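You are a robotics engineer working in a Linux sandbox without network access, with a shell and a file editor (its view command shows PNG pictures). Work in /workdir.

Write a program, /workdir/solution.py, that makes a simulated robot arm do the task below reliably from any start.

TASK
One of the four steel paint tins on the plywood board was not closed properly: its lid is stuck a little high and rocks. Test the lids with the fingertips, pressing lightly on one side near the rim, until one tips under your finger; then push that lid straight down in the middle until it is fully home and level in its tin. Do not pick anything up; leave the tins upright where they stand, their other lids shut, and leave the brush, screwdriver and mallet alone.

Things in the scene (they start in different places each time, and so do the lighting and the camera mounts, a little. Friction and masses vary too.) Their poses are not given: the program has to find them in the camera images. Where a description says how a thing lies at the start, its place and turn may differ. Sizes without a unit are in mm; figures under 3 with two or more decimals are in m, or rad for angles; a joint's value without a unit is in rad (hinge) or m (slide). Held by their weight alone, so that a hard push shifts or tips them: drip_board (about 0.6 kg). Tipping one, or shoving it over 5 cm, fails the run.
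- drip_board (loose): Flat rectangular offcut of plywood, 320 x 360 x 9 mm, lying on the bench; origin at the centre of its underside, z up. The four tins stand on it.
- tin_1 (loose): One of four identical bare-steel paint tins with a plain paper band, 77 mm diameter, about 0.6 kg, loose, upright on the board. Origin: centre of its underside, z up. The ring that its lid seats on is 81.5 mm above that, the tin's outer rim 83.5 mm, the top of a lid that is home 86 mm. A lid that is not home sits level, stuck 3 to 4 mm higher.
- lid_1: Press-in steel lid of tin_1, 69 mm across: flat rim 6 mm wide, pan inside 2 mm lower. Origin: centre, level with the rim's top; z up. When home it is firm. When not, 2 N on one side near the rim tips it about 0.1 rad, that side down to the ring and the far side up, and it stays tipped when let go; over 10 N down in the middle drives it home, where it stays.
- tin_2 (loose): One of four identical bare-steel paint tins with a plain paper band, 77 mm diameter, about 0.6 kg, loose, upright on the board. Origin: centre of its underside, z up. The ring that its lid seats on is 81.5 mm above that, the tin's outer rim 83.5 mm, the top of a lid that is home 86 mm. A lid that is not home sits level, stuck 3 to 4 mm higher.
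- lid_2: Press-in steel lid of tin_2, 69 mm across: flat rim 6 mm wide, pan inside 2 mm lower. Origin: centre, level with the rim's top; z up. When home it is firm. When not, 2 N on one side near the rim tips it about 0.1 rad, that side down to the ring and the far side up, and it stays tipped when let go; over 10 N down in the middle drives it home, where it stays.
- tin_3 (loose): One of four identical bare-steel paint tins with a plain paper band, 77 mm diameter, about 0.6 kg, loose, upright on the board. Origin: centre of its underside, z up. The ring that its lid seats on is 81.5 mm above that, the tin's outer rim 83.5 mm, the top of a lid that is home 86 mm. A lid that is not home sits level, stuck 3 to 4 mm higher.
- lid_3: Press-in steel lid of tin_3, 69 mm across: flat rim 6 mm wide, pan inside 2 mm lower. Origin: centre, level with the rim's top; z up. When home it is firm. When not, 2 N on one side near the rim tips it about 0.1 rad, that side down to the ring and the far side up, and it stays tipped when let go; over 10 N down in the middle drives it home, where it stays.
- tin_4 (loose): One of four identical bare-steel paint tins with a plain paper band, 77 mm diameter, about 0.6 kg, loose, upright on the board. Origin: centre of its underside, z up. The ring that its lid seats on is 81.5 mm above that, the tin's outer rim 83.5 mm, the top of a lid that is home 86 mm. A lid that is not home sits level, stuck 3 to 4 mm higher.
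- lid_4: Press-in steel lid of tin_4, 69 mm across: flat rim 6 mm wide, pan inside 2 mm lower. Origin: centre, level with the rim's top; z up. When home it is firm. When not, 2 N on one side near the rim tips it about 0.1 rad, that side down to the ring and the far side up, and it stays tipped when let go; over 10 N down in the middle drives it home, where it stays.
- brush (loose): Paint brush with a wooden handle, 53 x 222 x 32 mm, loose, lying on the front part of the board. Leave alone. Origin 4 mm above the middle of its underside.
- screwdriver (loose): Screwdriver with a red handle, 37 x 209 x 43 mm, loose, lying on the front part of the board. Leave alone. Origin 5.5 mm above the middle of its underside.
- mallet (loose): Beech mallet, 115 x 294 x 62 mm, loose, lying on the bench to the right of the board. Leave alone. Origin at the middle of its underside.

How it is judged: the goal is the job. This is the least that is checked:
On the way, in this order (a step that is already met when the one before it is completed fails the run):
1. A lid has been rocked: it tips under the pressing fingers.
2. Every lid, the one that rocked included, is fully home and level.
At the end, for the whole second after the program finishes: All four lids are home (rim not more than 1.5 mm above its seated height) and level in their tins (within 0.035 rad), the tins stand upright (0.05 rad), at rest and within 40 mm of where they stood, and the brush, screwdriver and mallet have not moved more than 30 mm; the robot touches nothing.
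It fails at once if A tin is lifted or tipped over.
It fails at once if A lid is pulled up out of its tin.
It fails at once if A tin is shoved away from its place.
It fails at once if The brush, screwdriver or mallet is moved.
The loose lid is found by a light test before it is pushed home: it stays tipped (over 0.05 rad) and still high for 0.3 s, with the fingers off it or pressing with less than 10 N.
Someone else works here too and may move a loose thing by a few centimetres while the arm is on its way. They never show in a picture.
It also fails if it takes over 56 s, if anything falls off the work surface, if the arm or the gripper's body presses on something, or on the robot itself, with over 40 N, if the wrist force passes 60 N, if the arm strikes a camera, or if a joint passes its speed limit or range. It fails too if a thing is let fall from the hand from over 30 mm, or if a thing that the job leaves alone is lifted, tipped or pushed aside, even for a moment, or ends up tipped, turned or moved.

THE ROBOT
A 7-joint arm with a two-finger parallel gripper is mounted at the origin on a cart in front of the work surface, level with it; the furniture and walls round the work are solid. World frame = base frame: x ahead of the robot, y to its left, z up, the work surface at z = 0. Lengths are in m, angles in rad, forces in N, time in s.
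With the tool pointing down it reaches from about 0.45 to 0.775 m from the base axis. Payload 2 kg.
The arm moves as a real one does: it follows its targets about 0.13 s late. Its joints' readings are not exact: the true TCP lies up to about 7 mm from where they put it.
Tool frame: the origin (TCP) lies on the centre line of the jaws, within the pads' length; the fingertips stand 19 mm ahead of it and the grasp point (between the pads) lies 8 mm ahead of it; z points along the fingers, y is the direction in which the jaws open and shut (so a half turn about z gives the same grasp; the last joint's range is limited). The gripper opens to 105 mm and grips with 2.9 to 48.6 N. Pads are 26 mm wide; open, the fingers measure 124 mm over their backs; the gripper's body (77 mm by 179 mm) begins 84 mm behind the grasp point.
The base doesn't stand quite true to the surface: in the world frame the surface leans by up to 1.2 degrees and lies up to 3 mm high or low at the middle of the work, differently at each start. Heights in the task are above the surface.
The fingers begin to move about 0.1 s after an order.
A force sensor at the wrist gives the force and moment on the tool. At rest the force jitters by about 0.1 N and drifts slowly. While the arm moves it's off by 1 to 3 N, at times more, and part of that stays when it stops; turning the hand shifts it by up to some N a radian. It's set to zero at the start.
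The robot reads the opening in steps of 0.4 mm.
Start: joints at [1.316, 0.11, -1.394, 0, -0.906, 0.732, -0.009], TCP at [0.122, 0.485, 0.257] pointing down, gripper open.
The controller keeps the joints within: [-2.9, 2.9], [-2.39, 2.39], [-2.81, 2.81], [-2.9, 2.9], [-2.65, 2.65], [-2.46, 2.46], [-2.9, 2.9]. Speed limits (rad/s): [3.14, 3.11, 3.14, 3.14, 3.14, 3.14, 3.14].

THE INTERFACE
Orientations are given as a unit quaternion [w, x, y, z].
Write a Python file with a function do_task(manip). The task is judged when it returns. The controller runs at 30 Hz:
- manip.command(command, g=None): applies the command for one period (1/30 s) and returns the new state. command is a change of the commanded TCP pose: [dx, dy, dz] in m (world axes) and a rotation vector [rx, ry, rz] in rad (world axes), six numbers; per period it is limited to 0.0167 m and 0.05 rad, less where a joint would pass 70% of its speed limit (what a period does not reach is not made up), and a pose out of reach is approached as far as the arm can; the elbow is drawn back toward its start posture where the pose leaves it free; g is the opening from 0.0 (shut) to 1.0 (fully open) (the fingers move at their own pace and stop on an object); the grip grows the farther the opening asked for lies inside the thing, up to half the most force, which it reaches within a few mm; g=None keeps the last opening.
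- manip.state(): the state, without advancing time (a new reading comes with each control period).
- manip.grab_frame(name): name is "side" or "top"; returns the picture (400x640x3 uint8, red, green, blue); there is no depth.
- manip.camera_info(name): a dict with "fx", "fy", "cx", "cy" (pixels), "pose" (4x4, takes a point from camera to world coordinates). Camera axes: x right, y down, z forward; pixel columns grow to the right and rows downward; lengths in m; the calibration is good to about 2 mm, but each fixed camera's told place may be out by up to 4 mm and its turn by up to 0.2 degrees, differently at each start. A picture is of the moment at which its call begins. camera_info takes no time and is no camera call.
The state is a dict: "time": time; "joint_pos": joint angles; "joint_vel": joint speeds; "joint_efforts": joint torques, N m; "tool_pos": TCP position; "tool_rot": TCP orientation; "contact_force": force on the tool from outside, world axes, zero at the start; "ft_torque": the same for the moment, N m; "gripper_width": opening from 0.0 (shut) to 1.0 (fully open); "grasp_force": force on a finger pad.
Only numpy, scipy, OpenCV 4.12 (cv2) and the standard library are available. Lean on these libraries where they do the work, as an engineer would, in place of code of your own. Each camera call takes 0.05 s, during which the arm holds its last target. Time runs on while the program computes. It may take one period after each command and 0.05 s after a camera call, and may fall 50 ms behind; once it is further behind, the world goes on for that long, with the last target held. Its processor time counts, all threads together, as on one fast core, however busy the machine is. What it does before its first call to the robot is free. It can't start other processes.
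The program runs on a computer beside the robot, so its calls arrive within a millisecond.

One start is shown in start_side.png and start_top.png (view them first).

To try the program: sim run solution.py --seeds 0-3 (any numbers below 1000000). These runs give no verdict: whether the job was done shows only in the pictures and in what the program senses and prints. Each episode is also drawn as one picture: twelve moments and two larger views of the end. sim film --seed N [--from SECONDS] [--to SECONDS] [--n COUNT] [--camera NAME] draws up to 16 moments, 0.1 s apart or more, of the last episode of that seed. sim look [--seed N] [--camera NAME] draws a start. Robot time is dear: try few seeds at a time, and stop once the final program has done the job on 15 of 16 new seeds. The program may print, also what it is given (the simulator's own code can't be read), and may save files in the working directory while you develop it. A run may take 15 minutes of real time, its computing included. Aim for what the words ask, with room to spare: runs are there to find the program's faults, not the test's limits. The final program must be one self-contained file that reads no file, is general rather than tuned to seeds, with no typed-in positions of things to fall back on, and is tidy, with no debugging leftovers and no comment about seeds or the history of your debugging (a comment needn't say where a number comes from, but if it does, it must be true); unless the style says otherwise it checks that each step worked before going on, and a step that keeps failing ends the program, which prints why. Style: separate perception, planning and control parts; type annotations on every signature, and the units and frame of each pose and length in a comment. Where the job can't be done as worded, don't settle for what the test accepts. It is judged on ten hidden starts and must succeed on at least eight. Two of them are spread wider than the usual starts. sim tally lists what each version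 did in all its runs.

View /workdir/start_side.png

View /workdir/start_top.png

```bash
cd /workdir; ls -la; sim --help; sim run --help; sim look --help; nproc; python3 -V
```

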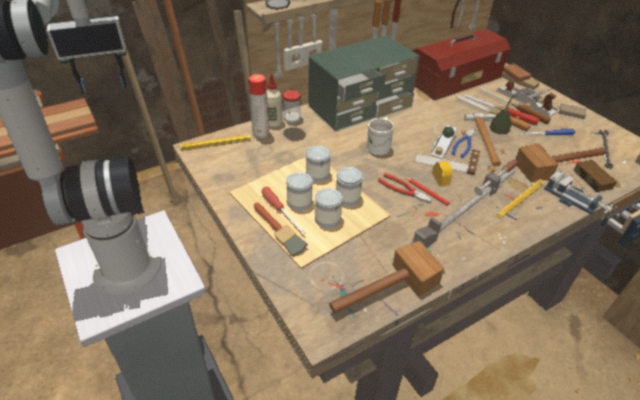

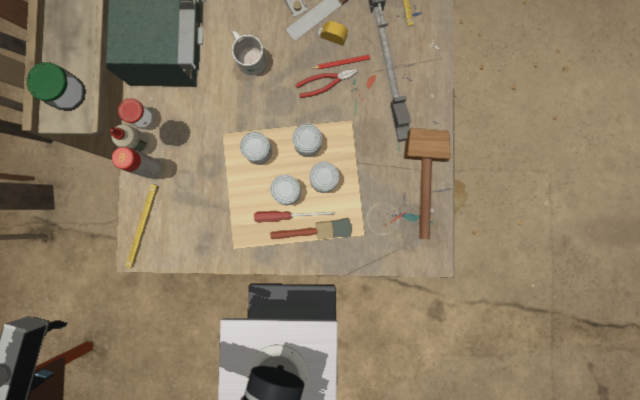

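```text
total 696
drwxr-xr-x  3 agent agent   4096 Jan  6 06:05 .
drwxr-xr-x 23 root  root    4096 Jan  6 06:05 ..
drwxr-xr-x  2 agent agent   4096 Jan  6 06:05 pics
-rw-r--r--  1 agent agent 402558 Jan  1  1970 start_side.png
-rw-r--r--  1 agent agent 292178 Jan  1  1970 start_top.png
usage: sim [-h] {run,look,film,tally} ...

positional arguments:
  {run,look,film,tally}

options:
  -h, --help            show this help message and exit
usage: sim run [-h] [--seeds SEEDS] [--film] program

positional arguments:
  program

options:
  -h, --help     show this help message and exit
  --seeds SEEDS
  --film
usage: sim look [-h] [--seed SEED] [--camera CAMERA]

options:
  -h, --help       show this help message and exit
  --seed SEED
  --camera CAMERA
4
Python 3.13.15
```

```bash
cd /workdir; mkdir -p d; cat > cap.py <<'E'
import numpy as np, pickle, time, os
def do_task(m):
    d={n:(m.grab_frame(n),m.camera_info(n)) for n in("top","side")}
    d['top2']=m.grab_frame('top')
    print(m.state()); print(d['top'][1]); print(d['side'][1])
    pickle.dump(d,open('d/cap_%d.pkl'%time.time_ns(),'wb'))
E
sim run cap.py --seeds 0-0; ls d pics; for s in 1 2 3; do sim look --seed $s --camera top; done; sim tally
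```

```text
seed 0: ran (1.45 s)
  peaks (forces smoothed over 0.04 s; joint_speed as a share of its limit): {'wrist_N': 0.03, 'joint_speed': 0.0}
  printed:
    {'time': 0.15, 'joint_pos': array([ 1.31609375e+00,  1.10664690e-01, -1.39454708e+00,  8.79580774e-05,
           -9.06108681e-01,  7.31722277e-01, -8.88434436e-03]), 'joint_vel': array([-0.00273396,  0.00072227,  0.00099608, -0.00060058,  0.00378396,
            0.00385432, -0.00149243]), 'joint_efforts': array([-1.32030840e-02, -3.22791663e+01,  1.75640123e+01, -4.60213556e-01,
            1.41961788e+00, -4.64381778e-02, -1.14649637e-01]), 'tool_pos': array([0.1215592 , 0.48473372, 0.25687511]), 'tool_rot': array([-6.02288791e-04, -6.15083414e-01,  7.88461709e-01, -4.06023122e-04]), 'contact_force': array([-0.01608472,  0.05407545, -0.04406947]), 'ft_torque': array([ 0.00172919, -0.0042684 , -0.00159942]), 'grasp_force': 0.0, 'gripper_width': 1.0009127210496291}
    {'fx': 515.3054285326215, 'fy': 515.3054285326215, 'cx': 314.851736837277, 'cy': 195.6803996575666, 'pose': array([[ 0.00409941, -0.99712656,  0.07564265,  0.41395115],
           [-0.99994834, -0.00338391,  0.00958475, -0.10389848],
           [-0.00930124, -0.07567804, -0.99708892,  1.39914824],
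           [ 0.        ,  0.        ,  0.        ,  1.        ]])}
    {'fx': 489.3899698643611, 'fy': 489.3899698643611, 'cx': 314.9499951504824, 'cy': 196.96976560149207, 'pose': array([[ 0.83226163, -0.38648001,  0.39745914, -0.03343893],
           [-0.55387962, -0.5491254 ,  0.62584236, -0.95354364],
           [-0.02362065, -0.74100911, -0.67107941,  0.98413166],
           [ 0.        ,  0.        ,  0.        ,  1.        ]])}
1 run
d:
cap_1799215560586635364.pkl

pics:
picture: /workdir/pics/look_1.png
picture: /workdir/pics/look_2.png
picture: /workdir/pics/look_3.png
version 1, cap.py: 1 runs, on seeds 0; peak wrist force 0 N, highest fall 0 mm, largest shift of a thing to be left alone 0 mm
The program as it stands hasn't run.
```

```bash
cd /workdir; ls -la . d pics; python3 -c "
import cv2;print(cv2.imread('pics/look_1.png').shape)"
```

View /workdir/pics/look_1.png

View /workdir/pics/look_2.png

```text
.:
total 704
drwxr-xr-x  4 agent agent   4096 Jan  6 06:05 .
drwxr-xr-x 23 root  root    4096 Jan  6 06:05 ..
-rw-r--r--  1 agent agent    277 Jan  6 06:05 cap.py
drwxr-xr-x  2 agent agent   4096 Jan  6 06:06 d
drwxr-xr-x  2 agent agent   4096 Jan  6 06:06 pics
-rw-r--r--  1 agent agent 402558 Jan  1  1970 start_side.png
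-rw-r--r--  1 agent agent 292178 Jan  1  1970 start_top.png

d:
total 2260
drwxr-xr-x 2 agent agent    4096 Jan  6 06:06 .
drwxr-xr-x 4 agent agent    4096 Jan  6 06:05 ..
-rw-r--r-- 1 agent agent 2304763 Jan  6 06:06 cap_1799215560586635364.pkl

pics:
total 868
drwxr-xr-x 2 agent agent   4096 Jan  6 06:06 .
drwxr-xr-x 4 agent agent   4096 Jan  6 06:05 ..
-rw-r--r-- 1 agent agent 288539 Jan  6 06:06 look_1.png
-rw-r--r-- 1 agent agent 297752 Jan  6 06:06 look_2.png
-rw-r--r-- 1 agent agent 290348 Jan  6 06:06 look_3.png
(400, 640, 3)
```

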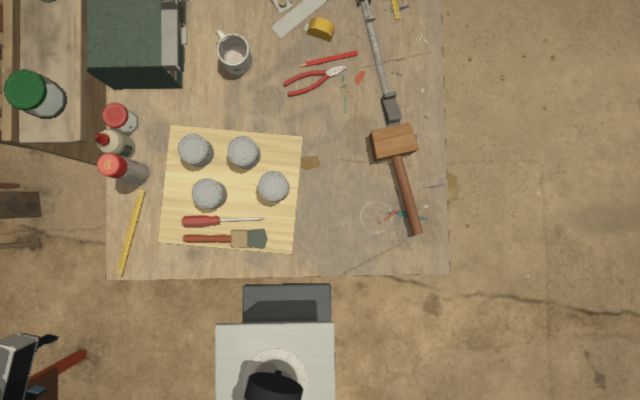

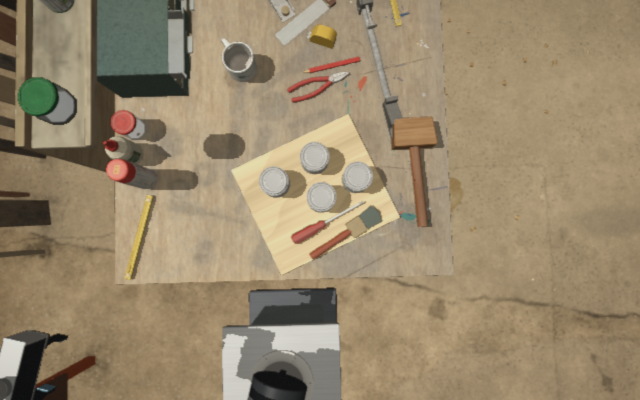

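```bash
cd /workdir; cat > z.py <<'E'
import cv2,pickle,glob,numpy as np
d=pickle.load(open(glob.glob('d/cap*')[0],'rb'))
t=d['top'][0][...,::-1];s=d['side'][0][...,::-1]
a=cv2.resize(t[110:220,225:355],None,fx=6,fy=6,interpolation=cv2.INTER_CUBIC)
b=cv2.resize(s[130:240,260:390],None,fx=6,fy=6,interpolation=cv2.INTER_CUBIC)
c=cv2.resize(cv2.imread('pics/look_1.png')[115:225,170:300],None,fx=6,fy=6,interpolation=cv2.INTER_CUBIC)
e=cv2.resize(cv2.imread('pics/look_2.png')[120:230,250:380],None,fx=6,fy=6,interpolation=cv2.INTER_CUBIC)
cv2.imwrite('z.png',np.vstack([np.hstack([a,b]),np.hstack([c,e])]))
print((d['top'][0].astype(float)-d['top2']).std())
E
python3 z.py
```

View /workdir/z.png

```text
0.621635719019902
```

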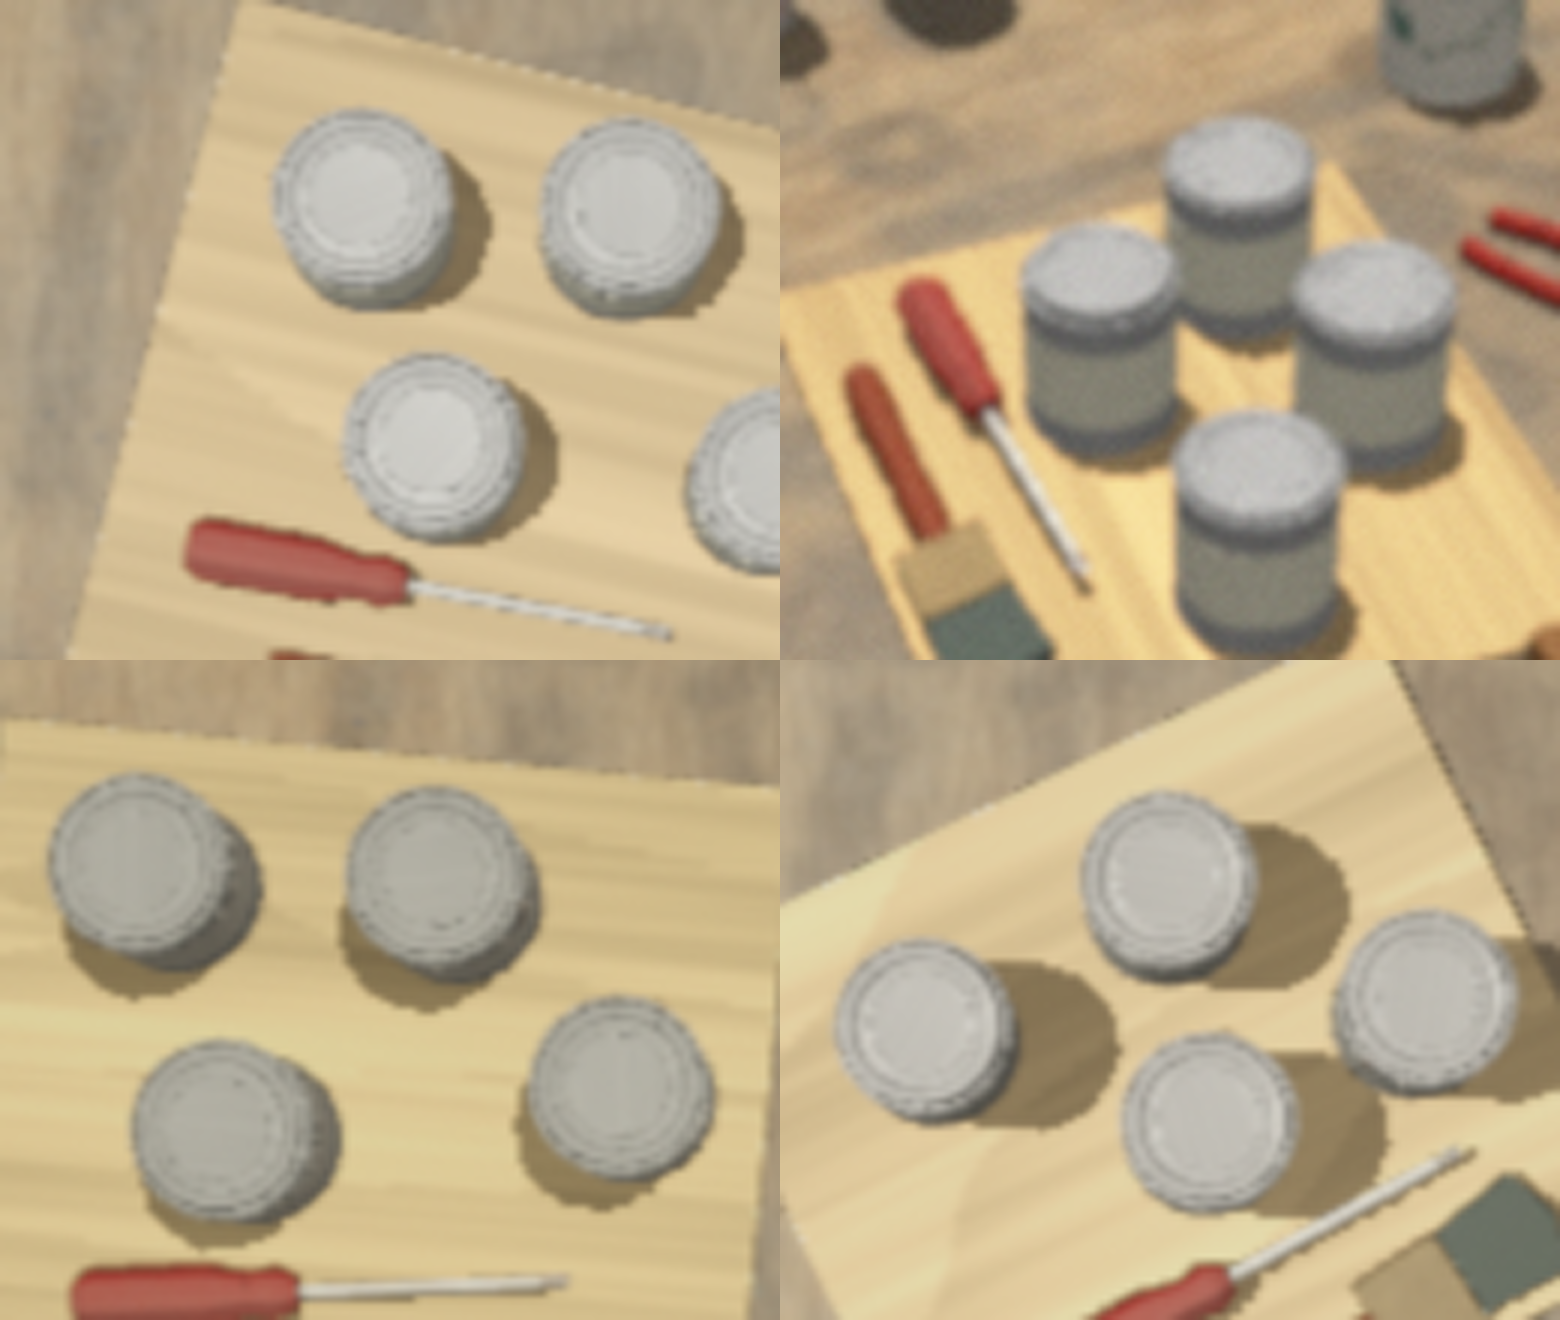

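```bash
cd /workdir; mkdir -p L; for s in $(seq 1 16); do for c in top side; do sim look --seed $s --camera $c >/dev/null; cp pics/look_$s.png L/${c}_$s.png; done; done
cat > z.py <<'E'
import cv2,numpy as np
T=[];C=[];S=[]
for s in range(1,17):
    im=cv2.imread(f'L/top_{s}.png')[30:290,110:450]; T.append(im)
    f=np.log(im.astype(np.float32)+4); y=(f[...,1]+f[...,2])/2-f[...,0]
    C.append(cv2.applyColorMap(np.clip((y+.1)*340,0,255).astype(np.uint8),cv2.COLORMAP_TURBO))
    S.append(cv2.resize(cv2.imread(f'L/side_{s}.png')[110:270,210:420],None,fx=2,fy=2))
g=lambda A:np.vstack([np.hstack(A[i:i+4]) for i in range(0,16,4)])
cv2.imwrite('z.png',g(T));cv2.imwrite('z2.png',g(C));cv2.imwrite('z3.png',g(S))
E
python3 z.py
```

View /workdir/z.png

View /workdir/z2.png

View /workdir/z3.png

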